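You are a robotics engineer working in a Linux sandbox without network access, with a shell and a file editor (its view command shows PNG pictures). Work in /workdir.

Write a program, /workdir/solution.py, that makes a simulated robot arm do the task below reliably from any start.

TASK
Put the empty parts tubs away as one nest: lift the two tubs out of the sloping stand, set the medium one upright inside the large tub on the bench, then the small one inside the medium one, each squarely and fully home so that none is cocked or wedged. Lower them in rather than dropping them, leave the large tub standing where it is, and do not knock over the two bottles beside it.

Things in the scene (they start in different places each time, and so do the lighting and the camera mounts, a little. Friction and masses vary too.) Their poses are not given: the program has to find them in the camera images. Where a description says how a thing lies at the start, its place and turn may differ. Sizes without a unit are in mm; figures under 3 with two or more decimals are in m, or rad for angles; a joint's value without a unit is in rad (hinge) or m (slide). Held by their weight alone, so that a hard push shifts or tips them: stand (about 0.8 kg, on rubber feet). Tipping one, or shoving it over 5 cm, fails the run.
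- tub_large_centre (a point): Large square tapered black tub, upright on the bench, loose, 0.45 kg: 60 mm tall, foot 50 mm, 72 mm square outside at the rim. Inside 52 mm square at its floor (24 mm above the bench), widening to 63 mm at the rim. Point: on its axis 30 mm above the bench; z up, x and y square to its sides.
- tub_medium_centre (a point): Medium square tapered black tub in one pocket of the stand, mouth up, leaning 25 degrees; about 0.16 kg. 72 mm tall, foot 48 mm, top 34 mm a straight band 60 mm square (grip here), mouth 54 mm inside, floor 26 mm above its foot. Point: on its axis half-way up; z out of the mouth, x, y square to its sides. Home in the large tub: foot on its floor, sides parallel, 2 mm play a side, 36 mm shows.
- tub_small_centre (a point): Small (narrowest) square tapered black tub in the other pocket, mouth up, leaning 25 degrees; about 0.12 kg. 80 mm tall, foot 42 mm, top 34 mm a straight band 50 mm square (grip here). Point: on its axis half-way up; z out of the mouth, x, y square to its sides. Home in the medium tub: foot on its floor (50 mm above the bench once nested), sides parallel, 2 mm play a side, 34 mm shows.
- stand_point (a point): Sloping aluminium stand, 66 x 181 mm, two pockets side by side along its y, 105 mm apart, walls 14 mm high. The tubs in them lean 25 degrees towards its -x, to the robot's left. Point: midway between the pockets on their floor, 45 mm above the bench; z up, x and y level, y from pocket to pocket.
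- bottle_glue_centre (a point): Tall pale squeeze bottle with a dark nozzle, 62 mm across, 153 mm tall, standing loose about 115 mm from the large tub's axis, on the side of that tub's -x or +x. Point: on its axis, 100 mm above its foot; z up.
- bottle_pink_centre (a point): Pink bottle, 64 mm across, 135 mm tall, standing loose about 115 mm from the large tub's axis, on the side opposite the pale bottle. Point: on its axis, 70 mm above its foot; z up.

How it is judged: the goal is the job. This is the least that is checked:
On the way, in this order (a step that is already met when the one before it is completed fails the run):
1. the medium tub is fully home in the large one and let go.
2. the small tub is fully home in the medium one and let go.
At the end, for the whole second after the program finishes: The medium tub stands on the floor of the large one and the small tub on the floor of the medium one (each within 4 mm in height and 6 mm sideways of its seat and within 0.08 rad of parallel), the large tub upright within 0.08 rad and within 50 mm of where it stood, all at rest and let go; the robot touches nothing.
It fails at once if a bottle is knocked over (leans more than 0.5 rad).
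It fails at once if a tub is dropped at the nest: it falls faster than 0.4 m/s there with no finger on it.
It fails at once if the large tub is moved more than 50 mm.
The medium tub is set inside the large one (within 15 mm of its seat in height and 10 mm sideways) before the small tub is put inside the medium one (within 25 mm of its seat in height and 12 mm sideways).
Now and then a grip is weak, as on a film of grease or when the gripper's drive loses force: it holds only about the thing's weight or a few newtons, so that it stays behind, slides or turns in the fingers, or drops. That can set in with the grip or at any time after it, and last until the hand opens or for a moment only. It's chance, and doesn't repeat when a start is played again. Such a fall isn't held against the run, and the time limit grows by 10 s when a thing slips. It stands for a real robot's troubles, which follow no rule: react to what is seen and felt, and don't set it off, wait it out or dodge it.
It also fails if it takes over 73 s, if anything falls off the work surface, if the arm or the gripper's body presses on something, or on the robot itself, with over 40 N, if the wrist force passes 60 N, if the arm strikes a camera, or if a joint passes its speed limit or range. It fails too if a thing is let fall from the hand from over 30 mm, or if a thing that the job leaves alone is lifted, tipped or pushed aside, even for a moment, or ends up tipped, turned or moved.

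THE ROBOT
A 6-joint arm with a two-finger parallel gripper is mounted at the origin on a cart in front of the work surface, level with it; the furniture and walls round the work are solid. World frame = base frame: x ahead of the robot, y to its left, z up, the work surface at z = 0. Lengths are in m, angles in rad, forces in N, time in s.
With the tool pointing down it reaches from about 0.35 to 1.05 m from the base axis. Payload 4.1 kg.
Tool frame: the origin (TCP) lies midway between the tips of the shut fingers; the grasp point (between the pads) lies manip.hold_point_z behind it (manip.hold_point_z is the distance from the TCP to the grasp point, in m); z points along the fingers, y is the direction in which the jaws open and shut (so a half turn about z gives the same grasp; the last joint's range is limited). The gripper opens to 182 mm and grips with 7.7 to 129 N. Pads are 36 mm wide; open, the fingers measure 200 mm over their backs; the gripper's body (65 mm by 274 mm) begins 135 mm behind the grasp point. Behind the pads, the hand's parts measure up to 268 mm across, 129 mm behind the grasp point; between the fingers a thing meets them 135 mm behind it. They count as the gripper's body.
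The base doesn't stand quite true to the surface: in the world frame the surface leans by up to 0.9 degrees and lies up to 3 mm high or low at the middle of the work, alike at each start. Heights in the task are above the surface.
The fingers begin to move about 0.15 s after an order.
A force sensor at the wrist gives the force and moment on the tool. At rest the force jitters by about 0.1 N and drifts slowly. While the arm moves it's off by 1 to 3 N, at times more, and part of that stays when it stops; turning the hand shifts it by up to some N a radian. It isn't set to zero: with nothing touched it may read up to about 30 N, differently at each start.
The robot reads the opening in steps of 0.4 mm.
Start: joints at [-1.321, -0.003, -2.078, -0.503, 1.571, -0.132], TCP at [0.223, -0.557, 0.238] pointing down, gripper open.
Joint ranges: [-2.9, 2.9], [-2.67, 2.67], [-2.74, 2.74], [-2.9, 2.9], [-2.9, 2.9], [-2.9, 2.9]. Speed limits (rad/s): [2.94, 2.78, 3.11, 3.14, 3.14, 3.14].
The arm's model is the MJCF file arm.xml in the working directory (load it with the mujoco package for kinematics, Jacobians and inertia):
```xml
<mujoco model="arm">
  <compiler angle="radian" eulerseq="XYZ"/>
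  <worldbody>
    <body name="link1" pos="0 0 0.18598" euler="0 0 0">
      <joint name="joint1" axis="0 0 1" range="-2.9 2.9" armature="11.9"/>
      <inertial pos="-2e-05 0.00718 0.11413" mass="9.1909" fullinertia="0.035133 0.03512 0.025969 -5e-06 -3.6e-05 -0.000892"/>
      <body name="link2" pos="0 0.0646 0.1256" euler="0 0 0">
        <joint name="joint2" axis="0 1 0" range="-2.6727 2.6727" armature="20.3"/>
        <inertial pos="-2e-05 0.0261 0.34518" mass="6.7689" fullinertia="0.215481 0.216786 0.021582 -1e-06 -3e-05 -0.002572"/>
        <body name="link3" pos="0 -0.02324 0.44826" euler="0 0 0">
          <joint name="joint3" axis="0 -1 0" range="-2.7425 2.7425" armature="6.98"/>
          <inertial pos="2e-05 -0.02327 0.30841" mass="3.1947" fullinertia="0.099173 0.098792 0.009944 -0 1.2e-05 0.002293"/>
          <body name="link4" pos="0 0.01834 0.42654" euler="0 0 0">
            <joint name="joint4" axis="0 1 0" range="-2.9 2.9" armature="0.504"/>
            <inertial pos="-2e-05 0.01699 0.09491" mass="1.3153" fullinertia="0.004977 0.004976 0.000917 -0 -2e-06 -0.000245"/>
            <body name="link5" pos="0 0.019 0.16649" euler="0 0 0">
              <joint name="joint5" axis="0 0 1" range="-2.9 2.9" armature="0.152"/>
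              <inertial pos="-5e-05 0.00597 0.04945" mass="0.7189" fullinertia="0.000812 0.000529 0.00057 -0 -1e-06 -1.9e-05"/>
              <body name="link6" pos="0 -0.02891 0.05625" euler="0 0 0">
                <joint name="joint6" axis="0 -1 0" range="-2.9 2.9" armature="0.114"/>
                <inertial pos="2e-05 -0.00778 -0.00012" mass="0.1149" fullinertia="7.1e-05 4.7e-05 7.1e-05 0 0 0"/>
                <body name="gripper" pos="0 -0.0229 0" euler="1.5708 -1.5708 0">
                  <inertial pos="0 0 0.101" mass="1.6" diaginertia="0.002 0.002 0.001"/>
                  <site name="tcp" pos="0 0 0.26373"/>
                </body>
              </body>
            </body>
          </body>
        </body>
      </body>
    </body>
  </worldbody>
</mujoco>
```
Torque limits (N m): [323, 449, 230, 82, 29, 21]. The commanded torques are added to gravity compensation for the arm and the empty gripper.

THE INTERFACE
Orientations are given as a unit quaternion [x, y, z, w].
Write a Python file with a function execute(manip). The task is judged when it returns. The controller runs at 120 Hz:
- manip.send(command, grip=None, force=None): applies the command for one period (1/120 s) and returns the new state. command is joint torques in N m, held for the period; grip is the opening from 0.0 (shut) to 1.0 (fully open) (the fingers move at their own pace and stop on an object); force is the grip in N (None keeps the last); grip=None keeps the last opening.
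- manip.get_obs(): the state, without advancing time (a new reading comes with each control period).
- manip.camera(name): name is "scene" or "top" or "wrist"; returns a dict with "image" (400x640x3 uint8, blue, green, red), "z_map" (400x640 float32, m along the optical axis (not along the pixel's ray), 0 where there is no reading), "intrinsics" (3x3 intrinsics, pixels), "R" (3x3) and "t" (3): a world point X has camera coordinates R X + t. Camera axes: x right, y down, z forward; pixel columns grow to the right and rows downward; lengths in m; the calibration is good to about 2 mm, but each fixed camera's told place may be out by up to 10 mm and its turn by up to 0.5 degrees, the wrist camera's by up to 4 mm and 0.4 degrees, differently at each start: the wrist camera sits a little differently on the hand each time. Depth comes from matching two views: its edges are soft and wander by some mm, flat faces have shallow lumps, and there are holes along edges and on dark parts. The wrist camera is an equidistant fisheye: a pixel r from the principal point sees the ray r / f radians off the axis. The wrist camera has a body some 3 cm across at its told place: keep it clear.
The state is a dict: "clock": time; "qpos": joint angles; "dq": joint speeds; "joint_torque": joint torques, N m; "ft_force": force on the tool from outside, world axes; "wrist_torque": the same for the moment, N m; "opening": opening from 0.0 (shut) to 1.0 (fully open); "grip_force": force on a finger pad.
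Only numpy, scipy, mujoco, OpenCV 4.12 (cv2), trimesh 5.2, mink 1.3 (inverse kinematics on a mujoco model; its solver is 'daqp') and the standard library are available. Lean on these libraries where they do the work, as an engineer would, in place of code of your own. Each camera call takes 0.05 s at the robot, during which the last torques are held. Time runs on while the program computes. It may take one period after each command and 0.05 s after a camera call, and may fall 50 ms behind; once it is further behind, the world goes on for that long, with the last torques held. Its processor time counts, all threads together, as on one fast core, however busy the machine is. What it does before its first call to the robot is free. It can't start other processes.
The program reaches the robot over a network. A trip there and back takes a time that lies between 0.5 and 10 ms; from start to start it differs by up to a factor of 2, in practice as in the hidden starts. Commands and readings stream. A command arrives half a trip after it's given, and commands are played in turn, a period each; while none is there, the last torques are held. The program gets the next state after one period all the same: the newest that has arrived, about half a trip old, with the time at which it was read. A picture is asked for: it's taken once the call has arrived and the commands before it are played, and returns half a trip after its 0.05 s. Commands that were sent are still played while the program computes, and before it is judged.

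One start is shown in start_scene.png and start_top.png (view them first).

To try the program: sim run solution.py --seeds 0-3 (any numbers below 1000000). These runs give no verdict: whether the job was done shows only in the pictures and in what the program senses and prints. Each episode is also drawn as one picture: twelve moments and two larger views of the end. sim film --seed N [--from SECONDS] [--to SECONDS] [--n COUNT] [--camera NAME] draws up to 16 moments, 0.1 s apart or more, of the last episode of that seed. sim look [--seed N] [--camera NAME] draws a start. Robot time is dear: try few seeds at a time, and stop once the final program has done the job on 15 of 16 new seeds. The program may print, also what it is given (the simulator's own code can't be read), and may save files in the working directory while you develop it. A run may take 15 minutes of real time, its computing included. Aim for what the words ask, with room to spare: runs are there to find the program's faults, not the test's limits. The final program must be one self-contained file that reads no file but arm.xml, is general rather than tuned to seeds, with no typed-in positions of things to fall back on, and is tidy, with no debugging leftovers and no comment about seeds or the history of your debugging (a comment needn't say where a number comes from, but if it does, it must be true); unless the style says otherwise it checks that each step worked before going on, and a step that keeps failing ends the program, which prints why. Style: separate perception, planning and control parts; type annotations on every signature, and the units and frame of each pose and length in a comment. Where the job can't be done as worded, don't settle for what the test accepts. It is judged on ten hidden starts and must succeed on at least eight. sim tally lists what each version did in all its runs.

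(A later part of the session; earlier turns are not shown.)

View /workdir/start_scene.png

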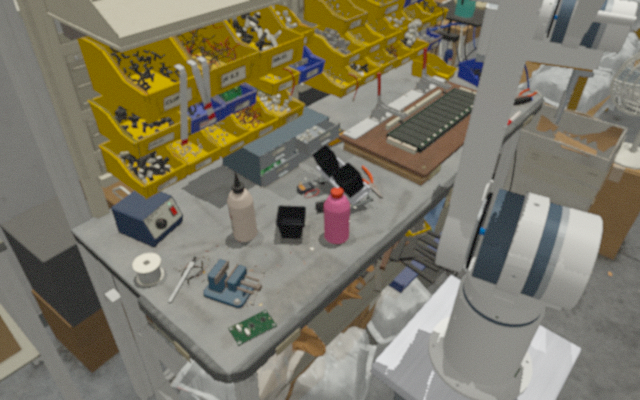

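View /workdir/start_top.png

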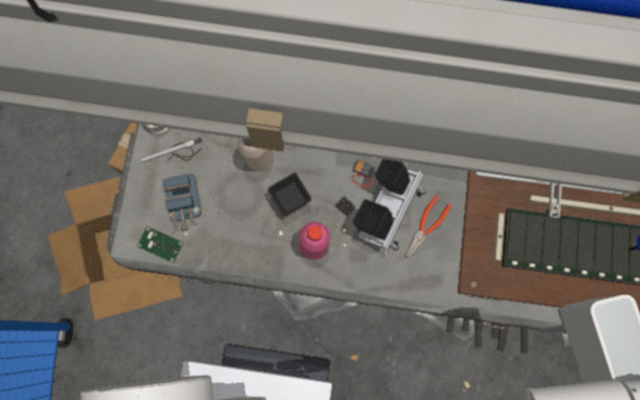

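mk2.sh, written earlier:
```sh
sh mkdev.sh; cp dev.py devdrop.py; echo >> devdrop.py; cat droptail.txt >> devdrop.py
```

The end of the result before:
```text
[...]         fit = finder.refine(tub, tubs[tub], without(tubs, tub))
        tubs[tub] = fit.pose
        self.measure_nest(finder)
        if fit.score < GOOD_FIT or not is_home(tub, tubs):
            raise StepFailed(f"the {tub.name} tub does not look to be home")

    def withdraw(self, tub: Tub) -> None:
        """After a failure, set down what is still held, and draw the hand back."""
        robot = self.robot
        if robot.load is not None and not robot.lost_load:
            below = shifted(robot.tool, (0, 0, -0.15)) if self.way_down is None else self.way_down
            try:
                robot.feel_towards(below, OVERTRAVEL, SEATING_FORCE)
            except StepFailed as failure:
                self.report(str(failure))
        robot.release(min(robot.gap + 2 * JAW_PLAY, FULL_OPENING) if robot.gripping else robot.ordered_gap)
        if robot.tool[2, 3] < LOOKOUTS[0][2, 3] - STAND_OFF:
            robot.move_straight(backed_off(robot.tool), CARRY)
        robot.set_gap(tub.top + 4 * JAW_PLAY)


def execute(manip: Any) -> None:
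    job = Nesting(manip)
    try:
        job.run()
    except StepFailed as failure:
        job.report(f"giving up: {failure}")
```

```bash
cd /workdir && sed -n 1,720p solution.py
```

```bash
cd /workdir && sed -n 720,1100p solution.py
```

```bash
cd /workdir && sed -n 1100,1440p solution.py; cat ed.py mk2.sh; sim tally
```

```text
"""Nest the medium and the small parts tub in the large one.

Parts: geometry, perception, planning, control, and the task that ties them together.

Lengths are in m, angles in rad, forces in N and times in s.  A pose is a 4x4 matrix that maps
the thing's own frame into the frame named beside it.  The frames:
  world  the robot's base: x ahead, y left, z up
  tool   origin at the TCP, z along the fingers, y along the jaws' travel
  tub    origin in the middle of the foot, z out of the mouth, x and y square to the sides
"""
from __future__ import annotations

import itertools
from dataclasses import dataclass, field
from enum import Enum, auto
from functools import cached_property
from typing import Any, Callable, Iterable, Sequence

import cv2
import mink
import mujoco
import numpy as np
from scipy import ndimage
from scipy.interpolate import CubicSpline
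from scipy.spatial import KDTree
from scipy.spatial.transform import Rotation

Array = np.ndarray
Pose = np.ndarray


class StepFailed(Exception):
    """A step did not have its intended result; the message says why."""


# ======================================================================================
# Geometry
# ======================================================================================

def make_pose(position: Sequence[float] = (0, 0, 0), turn: Sequence[float] = (0, 0, 0)) -> Pose:
    """Pose from a position (m) and a rotation vector (rad), both in the parent frame."""
    pose = np.eye(4)
    pose[:3, :3] = cv2.Rodrigues(np.asarray(turn, float))[0]
    pose[:3, 3] = position
    return pose


def shifted(pose: Pose, offset: Sequence[float]) -> Pose:
    """The pose moved by offset (m, parent frame)."""
    return make_pose(offset) @ pose


def to_parent(pose: Pose, points: Array) -> Array:
    """Points (m) from the pose's own frame into its parent frame."""
    return points @ pose[:3, :3].T + pose[:3, 3]


def to_local(pose: Pose, points: Array) -> Array:
    """Points (m) from the pose's parent frame into its own frame."""
    return (points - pose[:3, 3]) @ pose[:3, :3]


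def unit(vectors: Array) -> Array:
    return vectors / np.maximum(np.linalg.norm(vectors, axis=-1, keepdims=True), 1e-12)


def turn_between(a: Pose, b: Pose) -> Array:
    """Rotation vector (rad, a's own frame) that takes a to b."""
    return Rotation.from_matrix(a[:3, :3].T @ b[:3, :3]).as_rotvec()


def quarter_turns(pose: Pose) -> list[Pose]:
    """The four poses (same parent frame) in which a square tub looks alike."""
    return [pose @ make_pose(turn=(0, 0, k * np.pi / 2)) for k in range(4)]


def nearest_turn(pose: Pose, reference: Pose) -> Pose:
    """The quarter turn of pose that is closest to reference (both in one frame)."""
    return max(quarter_turns(pose), key=lambda option: option[:3, 0] @ reference[:3, 0])


def frame_along(axis: Array, side: Array) -> Pose:
    """Pose at the origin with z along axis and x as near to side as may be (parent frame)."""
    pose = np.eye(4)
    pose[:3, 2] = unit(axis)
    pose[:3, 1] = unit(np.cross(axis, side))
    pose[:3, 0] = np.cross(pose[:3, 1], pose[:3, 2])
    return pose


@dataclass(frozen=True)
class Tub:
    """Shape of a square tapered tub; all in m, widths across the flats, heights above the foot."""
    name: str
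    height: float
    foot: float
    top: float
    band: float          # height of the straight part below the rim
    mouth: float
    mouth_band: float    # the same on the inside
    floor_width: float
    floor: float

    @cached_property
    def section(self) -> Array:
        """Corners (half width, height) of half the cross-section, from foot round to floor."""
        return np.array([(0, 0), (self.foot / 2, 0), (self.top / 2, self.height - self.band),
                         (self.top / 2, self.height), (self.mouth / 2, self.height),
                         (self.mouth / 2, self.height - self.mouth_band),
                         (self.floor_width / 2, self.floor), (0, self.floor)])

    @cached_property
    def hull(self) -> Array:
        """Vertices (m, tub frame) of the outer shape, with its rounded corners."""
        radius = 0.004
        return np.array([(sx * (half - radius + radius * np.cos(a)),
                          sy * (half - radius + radius * np.sin(a)), z)
                         for half, z in self.section[1:4] for sx in (-1, 1) for sy in (-1, 1)
                         for a in (0, np.pi / 4, np.pi / 2)])

    @cached_property
    def shell(self) -> Array:
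        """Points (m, tub frame) spread over the outer walls."""
        rings = []
        for z in np.linspace(0, self.height, 9):
            half = np.interp(z, self.section[1:4, 1], self.section[1:4, 0])
            rings += [(half, y, z) for y in np.linspace(-half, half, 8)]
        return np.vstack([to_parent(turn, np.array(rings)) for turn in quarter_turns(np.eye(4))])

    @property
    def centre(self) -> Array:
        """Middle of the tub (m, tub frame)."""
        return np.array([0, 0, self.height / 2])

    @property
    def lying(self) -> Pose:
        """Its pose when it lies on a tapered side, mouth towards +x, over the origin of a level frame."""
        taper = np.arctan2((self.top - self.foot) / 2, self.height - self.band)
        return make_pose((-self.height / 2, 0, self.foot / 2 * np.cos(taper)), (0, np.pi / 2 - taper, 0))

    def span(self, in_hand: Pose) -> float:
        """Its size (m) between the pads when its pose in the tool frame is in_hand."""
        return self.height if abs(in_hand[1, 2]) > 0.7 else self.top

    def surface_gap(self, points: Array, eye: Array) -> tuple[Array, Array, Array]:
        """Distance, signed height (m) and normal of the nearest face that is turned to the eye.

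        Points, eye and the normals are in the tub frame.
        """
        rows = np.arange(len(points))
        axis = np.argmax(np.abs(points[:, :2]), axis=1)
        sign = np.where(points[rows, axis] < 0, -1.0, 1.0)
        start, span = self.section[:-1], np.diff(self.section, axis=0)
        outward = unit(span[:, ::-1] * (1, -1))
        offset = np.c_[sign * points[rows, axis], points[:, 2]][:, None] - start
        along = np.clip((offset * span).sum(2) / (span * span).sum(1), 0, 1)
        distance = np.linalg.norm(offset - along[..., None] * span, axis=2)
        eye_offset = np.c_[sign * eye[axis], np.full(len(points), eye[2])][:, None] - start
        distance[(eye_offset * outward).sum(2) < 0] = 1.0
        face = distance.argmin(1)
        normals = np.zeros_like(points)
        normals[rows, axis] = sign * outward[face, 0]
        normals[:, 2] = outward[face, 1]
        return distance[rows, face], (offset[rows, face] * outward[face]).sum(1), normals

    def encloses(self, points: Array, margin: float) -> Array:
        """Which points (m, tub frame) lie within margin (m) of the outer shape or inside it."""
        half = np.interp(points[:, 2], self.section[1:4, 1], self.section[1:4, 0])
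        return ((np.abs(points[:, :2]).max(1) < half + margin)
                & (np.abs(points[:, 2] - self.height / 2) < self.height / 2 + margin))


LARGE = Tub("large", 0.060, 0.050, 0.072, 0.006, 0.063, 0.001, 0.052, 0.024)
MEDIUM = Tub("medium", 0.072, 0.048, 0.060, 0.034, 0.054, 0.034, 0.050, 0.026)
SMALL = Tub("small", 0.080, 0.042, 0.050, 0.034, 0.044, 0.034, 0.040, 0.026)
TUBS = (LARGE, MEDIUM, SMALL)
OUTER = {MEDIUM: LARGE, SMALL: MEDIUM}                   # which tub each one goes into


@dataclass(frozen=True)
class Box:
    """A part of the hand, or what it holds."""
    pose: Pose           # tool frame
    half: Array          # half sizes, m
    margin: float        # least gap (m) it must keep from obstacles


FULL_OPENING = 0.182     # m
PAD_HALF_WIDTH = 0.018   # m, along tool x
FINGER_THICKNESS = 0.009  # m


def hand_boxes(gap: float, finger_margin: float = 0.008) -> list[Box]:
    """Two fingers (gap m apart), then the gripper's body, the camera and the wrist."""
    side = (gap + FINGER_THICKNESS) / 2
    finger = (PAD_HALF_WIDTH, FINGER_THICKNESS / 2, 0.070)
    parts = [((0, -side, -0.070), finger, finger_margin),        # centre, half sizes, margin
             ((0, side, -0.070), finger, finger_margin),
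             ((0, 0, -0.195), (0.033, 0.137, 0.055), 0.012),
             ((0.065, -0.005, -0.245), (0.038, 0.022, 0.022), 0.015),
             ((0, 0, -0.310), (0.060, 0.060, 0.060), 0.015)]
    return [Box(make_pose(centre), np.array(half), margin) for centre, half, margin in parts]


def load_box(tub: Tub, in_hand: Pose) -> Box:
    """Box round a tub whose pose in the tool frame is in_hand."""
    return Box(in_hand @ make_pose(tub.centre), np.array([tub.top, tub.top, tub.height]) / 2, 0.008)


# ======================================================================================
# Perception
# ======================================================================================

class View:
    """One picture with its depth; camera_pose and points are in the world frame (m)."""

    def __init__(self, shot: dict[str, Any], fisheye: bool, shift: Array) -> None:
        """shift (m, world) corrects the camera's told place."""
        self.focal = np.diag(shot["intrinsics"])[:2]
        self.principal = shot["intrinsics"][:2, 2]
        self.camera_pose = np.eye(4)
        self.camera_pose[:3, :3] = shot["R"].T
        self.camera_pose[:3, 3] = self.eye = shift - shot["R"].T @ shot["t"]
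        self.grey = cv2.cvtColor(shot["image"], cv2.COLOR_BGR2GRAY).astype(np.float32)
        self.value = cv2.blur(cv2.cvtColor(shot["image"], cv2.COLOR_BGR2HSV)[..., 2], (3, 3))
        self.depth = shot["z_map"]
        self.valid = self.depth > 0
        rows, columns = self.depth.shape
        x, y = np.meshgrid((np.arange(columns) - self.principal[0]) / self.focal[0],
                           (np.arange(rows) - self.principal[1]) / self.focal[1])
        stretch = 1.0
        if fisheye:
            angle = np.maximum(np.hypot(x, y), 1e-9)
            stretch = np.tan(angle) / angle
        local = np.stack([x * stretch * self.depth, y * stretch * self.depth, self.depth], axis=-1)
        self.points = to_parent(self.camera_pose, local.reshape(-1, 3)).reshape(local.shape)

    def solid(self) -> Array:
        """Mask of the depth readings that are not smeared across an edge."""
        kernel = np.ones((3, 3), np.uint8)
        spread = cv2.dilate(self.depth, kernel) - cv2.erode(np.where(self.valid, self.depth, 9), kernel)
        return self.valid & (spread < 0.035 * self.depth)


class WristView(View):
    """A picture from the fisheye on the hand; tool is the hand's pose (world), gap the opening (m)."""

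    def __init__(self, shot: dict[str, Any], tool: Pose, gap: float, side_error: float) -> None:
        """side_error (m, along tool y) is how far the told camera place is out."""
        super().__init__(shot, True, -side_error * tool[:3, 1])
        self.tool, self.gap = tool, gap

    def project(self, points: Array) -> Array:
        """Pixels (column, row) at which points (m, world) are seen."""
        local = to_local(self.camera_pose, points)
        radius = np.maximum(np.hypot(local[..., 0], local[..., 1]), 1e-9)
        scale = np.arctan2(radius, local[..., 2]) / radius
        return local[..., :2] * scale[..., None] * self.focal + self.principal

    def in_frame(self, points: Array) -> Array:
        """Which points (m, world) fall inside the picture."""
        pixels = self.project(points)
        return ((pixels > 4) & (pixels < np.array(self.depth.shape[::-1]) - 5)).all(-1)

    def behind_hand(self, points: Array, margin: float) -> Array:
        """Which lines of sight to points (m, world) pass within margin (m) of fingers or body."""
        eye = to_local(self.tool, self.eye)
        rays = to_local(self.tool, points) - eye + 1e-12
        inner = self.gap / 2
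        parts = [((0, 0, -0.205), (0.031, 0.137, 0.046))]            # centre, half sizes; tool frame
        for side in (-1, 1):
            parts += [((0, side * (inner + 0.0045), -0.070), (PAD_HALF_WIDTH, 0.0045, 0.070)),
                      ((0, side * (inner + 0.022), -0.145), (0.028, 0.022, 0.016))]
        hit = np.zeros(len(points), bool)
        for centre, half in np.array(parts):
            low, high = (centre - half - margin - eye) / rays, (centre + half + margin - eye) / rays
            hit |= np.minimum(low, high).max(1) < np.maximum(low, high).min(1)
        return hit

    def outline(self, tub: Tub, pose: Pose) -> tuple[Array, Array, Array]:
        """Starts, ends (m) and outward normals of the edges of a tub's silhouette; all world."""
        corners = to_parent(pose, tub.hull)
        local = to_local(self.camera_pose, corners)
        order = cv2.convexHull((1e3 * local[:, :2] / local[:, 2:]).astype(np.float32), returnPoints=False)
        start, end = corners[order.ravel()], corners[np.roll(order.ravel(), -1)]
        normals = unit(np.cross(start - self.eye, end - self.eye))
        inward = normals @ (corners.mean(0) - self.eye) > 0
        return start, end, np.where(inward[:, None], -normals, normals)

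    def beyond_outline(self, tub: Tub, pose: Pose, points: Array) -> Array:
        """How far (m) points (m, world) appear outside the silhouette of a tub at pose (world)."""
        if to_local(self.camera_pose, to_parent(pose, tub.hull))[:, 2].min() < 0.03:
            return np.full(len(points), np.inf)          # beside or behind the camera
        return ((points - self.eye) @ self.outline(tub, pose)[2].T).max(1)


def camera_side_error(view: WristView) -> float:
    """Offset (m, along tool y) of the pads as seen from where they are: evenly about the TCP."""
    local = to_local(view.tool, view.points[view.valid & (view.depth < 0.3)])
    pads = local[(np.abs(local[:, 0]) < 0.012) & (local[:, 2] > -0.06) & (local[:, 2] < -0.015), 1]
    faces = [pads[np.abs(pads - side * view.gap / 2) < 0.012] for side in (-1, 1)]
    if min(map(len, faces)) < 30:
        raise StepFailed("the wrist camera does not show the fingers")
    return float(np.mean([np.median(face) for face in faces]))


@dataclass(frozen=True)
class Bench:
    """The work surface: pose (world) has z along its normal; brightness is in grey levels."""
    pose: Pose
    brightness: float

    def height(self, points: Array) -> Array:
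        """Height (m) of points (m, world) above the surface."""
        return (points - self.pose[:3, 3]) @ self.pose[:3, 2]


def find_bench(view: WristView) -> Bench:
    """Fit the surface that lies near z = 0 below the camera."""
    near = (view.valid & (np.abs(view.points[..., 2]) < 0.012)
            & (np.linalg.norm(view.points[..., :2] - view.eye[:2], axis=-1) < 0.3))
    points, values = view.points[near][::7], view.value[near][::7]
    if len(points) < 500:
        raise StepFailed("the bench is not in view")
    design = np.c_[points[:, :2], np.ones(len(points))]
    keep = np.ones(len(points), bool)
    for tolerance in (0.006, 0.003, 0.002, 0.002):
< truncated lines 328-456 >
...se, places) > 0.002
        places, normals = places[seen], normals[seen]
        if not len(places):
            return places, normals, np.zeros(0), np.zeros(0)
        pitch, span = 0.0003, 4                                      # m per sample; samples a side
        count = round(reach / pitch) + span
        steps = pitch * np.arange(-count, count + 1)
        pixels = view.project(places[:, None] + steps[:, None] * normals[:, None]).astype(np.float32)
        profile = cv2.remap(view.grey, pixels, None, cv2.INTER_LINEAR, borderMode=cv2.BORDER_REPLICATE)
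        inner, outer = profile[:, :-2 * span], profile[:, 2 * span:]
        rise = np.where((inner < self.edge_level) & (outer > 0.9 * self.edge_level), outer - inner, 0)
        rows, peak = np.arange(len(places)), rise.argmax(1)
        slopes = np.maximum(np.diff(profile, axis=1), 0)
        window = np.clip(peak[:, None] + np.arange(-1, 2 * span + 1), 0, slopes.shape[1] - 1)
        slopes = slopes[rows[:, None], window] ** 2 + 1e-9
        offsets = (slopes * (steps[window] + pitch / 2)).sum(1) / slopes.sum(1)
        found = rise[rows, peak] > 0.12 * self.bench.brightness
        weights = found / (0.0005 ** 2 * (1 + (offsets / (0.4 * reach)) ** 2) ** 2)
        return to_local(pose, places), normals @ pose[:3, :3], offsets, weights

    @staticmethod
    def _step(pose: Pose, guess: Pose, freedom: Array, terms: list[tuple[Array, ...]]) -> Pose:
        """One Gauss-Newton step on pose (world), tied to guess as loosely as freedom says."""
        strayed = np.r_[to_local(guess, pose[:3, 3]), turn_between(guess, pose)]
        matrix, pull = np.diag(freedom ** -2.0), -strayed / freedom ** 2
        for places, normals, offsets, weights in terms:
            jacobian = np.c_[normals, np.cross(places, normals)]
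            matrix += (jacobian.T * weights) @ jacobian
            pull += (jacobian.T * weights) @ offsets
        change = np.linalg.solve(matrix + np.diag([1e4] * 3 + [30] * 3), pull)
        return pose @ make_pose(change[:3], change[3:])

    def _blobs(self, others: dict[Tub, Pose]) -> list[Array]:
        """Clusters of dark points (m, world) of about a tub's size, the known tubs left out."""
        cell = 0.004
        points = self.view.points[self.dark & self.raised & self.view.solid()]
        points = points[(self.bench.height(points) < 0.19) & ~self.view.behind_hand(points, 0.003)
                        & (np.linalg.norm(points[:, :2] - self.view.eye[:2], axis=1) < 0.40)]
        for other, pose in others.items():
            points = points[~(other.encloses(to_local(pose, points), 0.006)
                              & (self._gap(other, pose, points) < 0.006))]
        if not len(points):
            return []
        cells = tuple(((points[:, :2] - points[:, :2].min(0)) / cell).astype(int).T)
        grid = np.zeros((cells[0].max() + 1, cells[1].max() + 1))
        np.add.at(grid, cells, 1)
        labels = ndimage.label(ndimage.binary_dilation(grid >= 2), np.ones((3, 3)))[0]
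        areas = np.bincount(labels.ravel()) * cell ** 2
        blobs = []
        for label in np.flatnonzero((areas > 0.0018) & (areas < 0.02)):
            blob = points[labels[cells] == label]
            blob = blob[np.linalg.norm(blob - np.median(blob, axis=0), axis=1) < 0.06]   # sheds dark clutter
            if label and len(blob) > 100:
                blobs.append(blob[::1 + len(blob) // 300])
        return blobs

    def _guesses(self, tub: Tub, points: Array) -> Iterable[Pose]:
        """Poses (world) squared up with the blob's largest flat face, and with the bench."""
        trios = points[np.random.default_rng(0).integers(len(points), size=(200, 3))]
        normals = unit(np.cross(trios[:, 1] - trios[:, 0], trios[:, 2] - trios[:, 0]))
        support = (np.abs(points @ normals.T - (trios[:, 0] * normals).sum(1)) < 0.002).sum(0)
        flat = normals[np.argmax(support * normals.any(1))]
        for normal in (flat, self.bench.pose[:3, 2]):
            frame = frame_along(normal, np.eye(3)[np.argmin(np.abs(normal))])
            angle = cv2.minAreaRect((1e3 * to_local(frame, points)[:, :2]).astype(np.float32))[2]
            frame = frame @ make_pose(turn=(0, 0, np.radians(angle)))
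            middle = np.percentile(to_local(frame, points), (3, 97), axis=0).mean(0)
            for k, sign in itertools.product(range(3), (1, -1)):
                pose = frame_along(sign * frame[:3, k], frame[:3, (k + 1) % 3])
                yield shifted(pose, to_parent(frame, middle)) @ make_pose(-tub.centre)


def without(poses: dict[Tub, Pose], tub: Tub | None) -> dict[Tub, Pose]:
    return {other: pose for other, pose in poses.items() if other is not tub}


def locate_tubs(finder: TubFinder, wanted: Sequence[Tub], last_seen: dict[Tub, Pose]) -> dict[Tub, Pose]:
    """Poses (world) of the wanted tubs in view: where last seen, in the nest, or wherever they lie."""
    known = {tub: pose for tub, pose in last_seen.items() if tub is LARGE or tub not in wanted}
    for tub in wanted:
        if tub is not LARGE and tub in last_seen:
            guesses = [last_seen[tub], *([seat_of(tub, known)] if OUTER[tub] in known else [])]
            fit = max((finder.refine(tub, guess, known) for guess in guesses), key=lambda fit: fit.score)
            if fit.score > SURE_FIT:
                known[tub] = fit.pose
    fits = {tub: finder.search(tub, known) for tub in wanted if tub not in known}
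    accepted = []
    for tub, fit in sorted(fits.items(), key=lambda item: -item[1].score):
        middle = to_parent(fit.pose, tub.centre)
        if fit.score > FIRST_SIGHT_FIT and all(np.linalg.norm(middle - other) > 0.05 for other in accepted):
            accepted.append(middle)
            known[tub] = fit.pose
    if LARGE in wanted and LARGE in known:
        others = without(known, LARGE)
        fit = finder.refine_large(known[LARGE], others)
        if fit.score < GOOD_FIT:                         # knocked aside, or else covered by another tub
            fit = finder.search(LARGE, others)
            fit = finder.refine_large(fit.pose, others) if fit.score > FIRST_SIGHT_FIT else fit
        if fit.score > GOOD_FIT and fit.pinned and fit.pose[2, 2] > 0.99:
            known[LARGE] = fit.pose
        elif all(np.linalg.norm(pose[:2, 3] - known[LARGE][:2, 3]) > 0.05 for pose in others.values()):
            del known[LARGE]
    return {tub: known[tub] for tub in wanted if tub in known}


def locate_in_hand(finder: TubFinder, tub: Tub, expected: Pose, others: dict[Tub, Pose]) -> Pose:
    """Pose (tool frame) of the held tub, which may have slid or swung from expected (tool frame)."""
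    tool = finder.view.tool
    along_jaws = np.abs(expected[1, :3]) > 0.7           # the pads fix this axis of the tub
    freedom = np.r_[np.where(along_jaws, 1e-4, 0.05), np.where(along_jaws, 1.0, 5e-4)]
    best = finder.refine(tub, tool @ expected, others, freedom)
    if best.score < SURE_FIT:
        for swing, slide in itertools.product((0, -0.25, 0.25, -0.5, 0.5, -0.8, 0.8), (0, 0.012)):
            moved = make_pose((0, 0, slide - 0.012), (0, swing, 0)) @ shifted(expected, (0, 0, 0.012))
            fit = finder.refine(tub, tool @ moved, others, freedom)
            if fit.score > best.score + 0.03:
                best = fit
    if best.score < GOOD_FIT:
        raise StepFailed(f"the {tub.name} tub is not seen between the fingers")
    return np.linalg.inv(tool) @ best.pose


def with_nest_at(tubs: dict[Tub, Pose], nested: Sequence[Tub], pose: Pose) -> dict[Tub, Pose]:
    """The tubs' poses (world) with the large one moved to pose (world), and the nested ones along."""
    move = pose @ np.linalg.inv(tubs[LARGE])
    return tubs | {tub: move @ tubs[tub] for tub in (LARGE, *nested)}


def locate_nest(finder: TubFinder, tubs: dict[Tub, Pose], nested: Sequence[Tub]) -> Pose | None:
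    """The large tub's pose (world) near where it was last seen; None if too little of it shows."""
    for _ in range(3):
        fit = finder.refine_large(tubs[LARGE], without(tubs, LARGE))
        tubs = with_nest_at(tubs, nested, fit.pose)
    return fit.pose if fit.score > SURE_FIT and fit.pinned else None


def find_obstacles(views: Sequence[WristView], room: Array, bench: Bench, tubs: dict[Tub, Pose]) -> Array:
    """Points (m, world) on all that stands on or round the bench, the tubs left out.

    room holds a fixed camera's points (m, world), which fill in what the wrist camera misses.
    """
    cell = 0.006
    clouds = []
    room = room[bench.height(room) > 0.03]
    for view in views:
        points = view.points[view.solid()]
        points = points[(bench.height(points) > 0.006) & (np.linalg.norm(points - view.eye, axis=1) > 0.15)]
        for tub, pose in tubs.items():                   # depth smears a little way beyond an outline
            points = points[view.beyond_outline(tub, pose, points) > 0.008]
        clouds.append(points[~view.behind_hand(points, 0.006)])
        room = room[~view.in_frame(room)]
    points = np.vstack([*clouds, room])
    points = points[(points[:, 0] > 0.28) & (points[:, 0] < 0.80) & (np.abs(points[:, 1]) < 0.55)]
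    cells = np.floor(points / cell).astype(int) + 200
    points = points[np.unique(cells @ (1, 1000, 1000000), return_index=True)[1]]
    for tub, pose in tubs.items():
        points = points[~tub.encloses(to_local(pose, points), 0.008)]
    return np.vstack([points, bottle_points(points, tubs[LARGE])])


def bottle_points(seen: Array, nest: Pose) -> Array:
    """Points (m, world) all round the two bottles, of which only a part is among the seen points.

    The bottles stand on opposite sides of the large tub, whose pose (world) is nest.
    """
    local = to_local(nest, seen)
    tops = local[(local[:, 2] > 0.105) & (local[:, 2] < 0.17), :2]
    pairs = [[0.115 * side * axis for side in (-1, 1)] for axis in np.eye(2)]
    pair = max(pairs, key=lambda spots: sum(np.sqrt((np.linalg.norm(tops - spot, axis=1) < 0.04).sum())
                                            for spot in spots))
    angles = np.linspace(0, 2 * np.pi, 20, endpoint=False)
    rings = [np.c_[radius * np.cos(angles), radius * np.sin(angles), np.full(20, z)]
             for z in np.arange(0.005, 0.16, 0.01) for radius in [np.interp(z, (0.11, 0.14), (0.034, 0.016))]]
    bottles = []
    for spot in pair:
        near = tops[np.linalg.norm(tops - spot, axis=1) < 0.04]
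        centre = (np.median(near, axis=0) + spot) / 2 if len(near) > 5 else spot
        bottles.append(np.vstack(rings) + (*centre, 0))
    return to_parent(nest, np.vstack(bottles))


def seat_of(tub: Tub, tubs: dict[Tub, Pose]) -> Pose:
    """The tub's home pose, on the floor of the next larger one; all poses in the world frame."""
    outer = OUTER[tub]
    return tubs[outer] @ make_pose((0, 0, outer.floor))


def seat_error(tub: Tub, tubs: dict[Tub, Pose]) -> tuple[float, float, float]:
    """Height (m), sideways distance (m) and turn (rad) of a tub from home, given all poses (world)."""
    seat = nearest_turn(seat_of(tub, tubs), tubs[tub])
    x, y, z = to_local(seat, to_parent(tubs[tub], tub.centre)) - tub.centre
    return float(z), float(np.hypot(x, y)), float(np.linalg.norm(turn_between(seat, tubs[tub])))


def is_home(tub: Tub, tubs: dict[Tub, Pose]) -> bool:
    height, sideways, turn = seat_error(tub, tubs)
    return abs(height) < 0.003 and sideways < 0.005 and turn < 0.06


# ======================================================================================
# Planning
# ======================================================================================

class Kinematics:
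    """The arm's model; joint angles in rad, tool poses in the world frame."""

    def __init__(self) -> None:
        self.model = mujoco.MjModel.from_xml_path("arm.xml")
        self.model.opt.gravity[:] = 0                    # the robot compensates gravity itself
        self.model.opt.disableflags = mujoco.mjtDisableBit.mjDSBL_CONSTRAINT.value
        self.data = mujoco.MjData(self.model)
        self.configuration = mink.Configuration(self.model)
        self.task = mink.FrameTask("tcp", "site", position_cost=1.0, orientation_cost=0.3, lm_damping=0.3)
        self.limit = self.model.jnt_range[:, 1] - 0.03

    def tool_pose(self, joints: Array) -> Pose:
        self.data.qpos[:] = joints
        mujoco.mj_kinematics(self.model, self.data)
        pose = np.eye(4)
        pose[:3, :3], pose[:3, 3] = self.data.site_xmat[0].reshape(3, 3), self.data.site_xpos[0]
        return pose

    def wrist_axis(self, joints: Array) -> Array:
        """Points (m, world) along the links between the forearm and the hand."""
        self.tool_pose(joints)
        return np.linspace(self.data.body("link4").xpos, self.data.body("link6").xpos, 6)

    def solve(self, tool: Pose, start: Array | None = None) -> Array | None:
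        """Joint angles for a tool pose, near start or else elbow up; None if out of reach."""
        if start is None:
            heading = np.arctan2(tool[1, 3], tool[0, 3])
            yaw = np.arctan2(tool[1, 0] + tool[0, 1], tool[0, 0] - tool[1, 1])
            roll = (heading - yaw + np.pi) % (2 * np.pi) - np.pi
            start = np.array([heading, -0.1, -2.3, -0.6, np.pi / 2, roll])
        self.configuration.update(start)
        self.task.set_target(mink.SE3.from_matrix(tool))
        for _ in range(25):
            if np.linalg.norm(self.task.compute_error(self.configuration)) < 2e-5:
                joints = self.configuration.q
                return joints if (np.abs(joints) < self.limit).all() else None
            step = mink.solve_ik(self.configuration, [self.task], 1.0, "daqp", damping=1e-9, limits=[])
            self.configuration.integrate_inplace(step, 1.0)
        return None

    def line(self, start: Array, goal: Pose) -> Array:
        """Joint angles (one row a point) that take the tool straight from start to goal."""
        first = self.tool_pose(start)
        travel, turn = goal[:3, 3] - first[:3, 3], turn_between(first, goal)
        path = [start]
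        for share in np.linspace(0, 1, 3 + int(np.linalg.norm(travel) / 0.025))[1:]:
            path.append(self.solve(shifted(first, share * travel) @ make_pose(turn=share * turn), path[-1]))
            if path[-1] is None:
                raise StepFailed("a straight move leaves the arm's reach")
        return np.array(path)

    def dynamics(self, joints: Array, speeds: Array, accelerations: Array) -> Array:
        """Torques (N m) that give the accelerations, without gravity and friction."""
        self.data.qpos[:], self.data.qvel[:], self.data.qacc[:] = joints, speeds, accelerations
        mujoco.mj_inverse(self.model, self.data)
        return self.data.qfrc_inverse.copy()


JAW_PLAY = 0.010         # m between each open pad and the tub
STAND_OFF = 0.060        # m back along the fingers from a grasp, clear of the rim
LIFT = 0.035             # m, enough to take a tub out of its pocket
```

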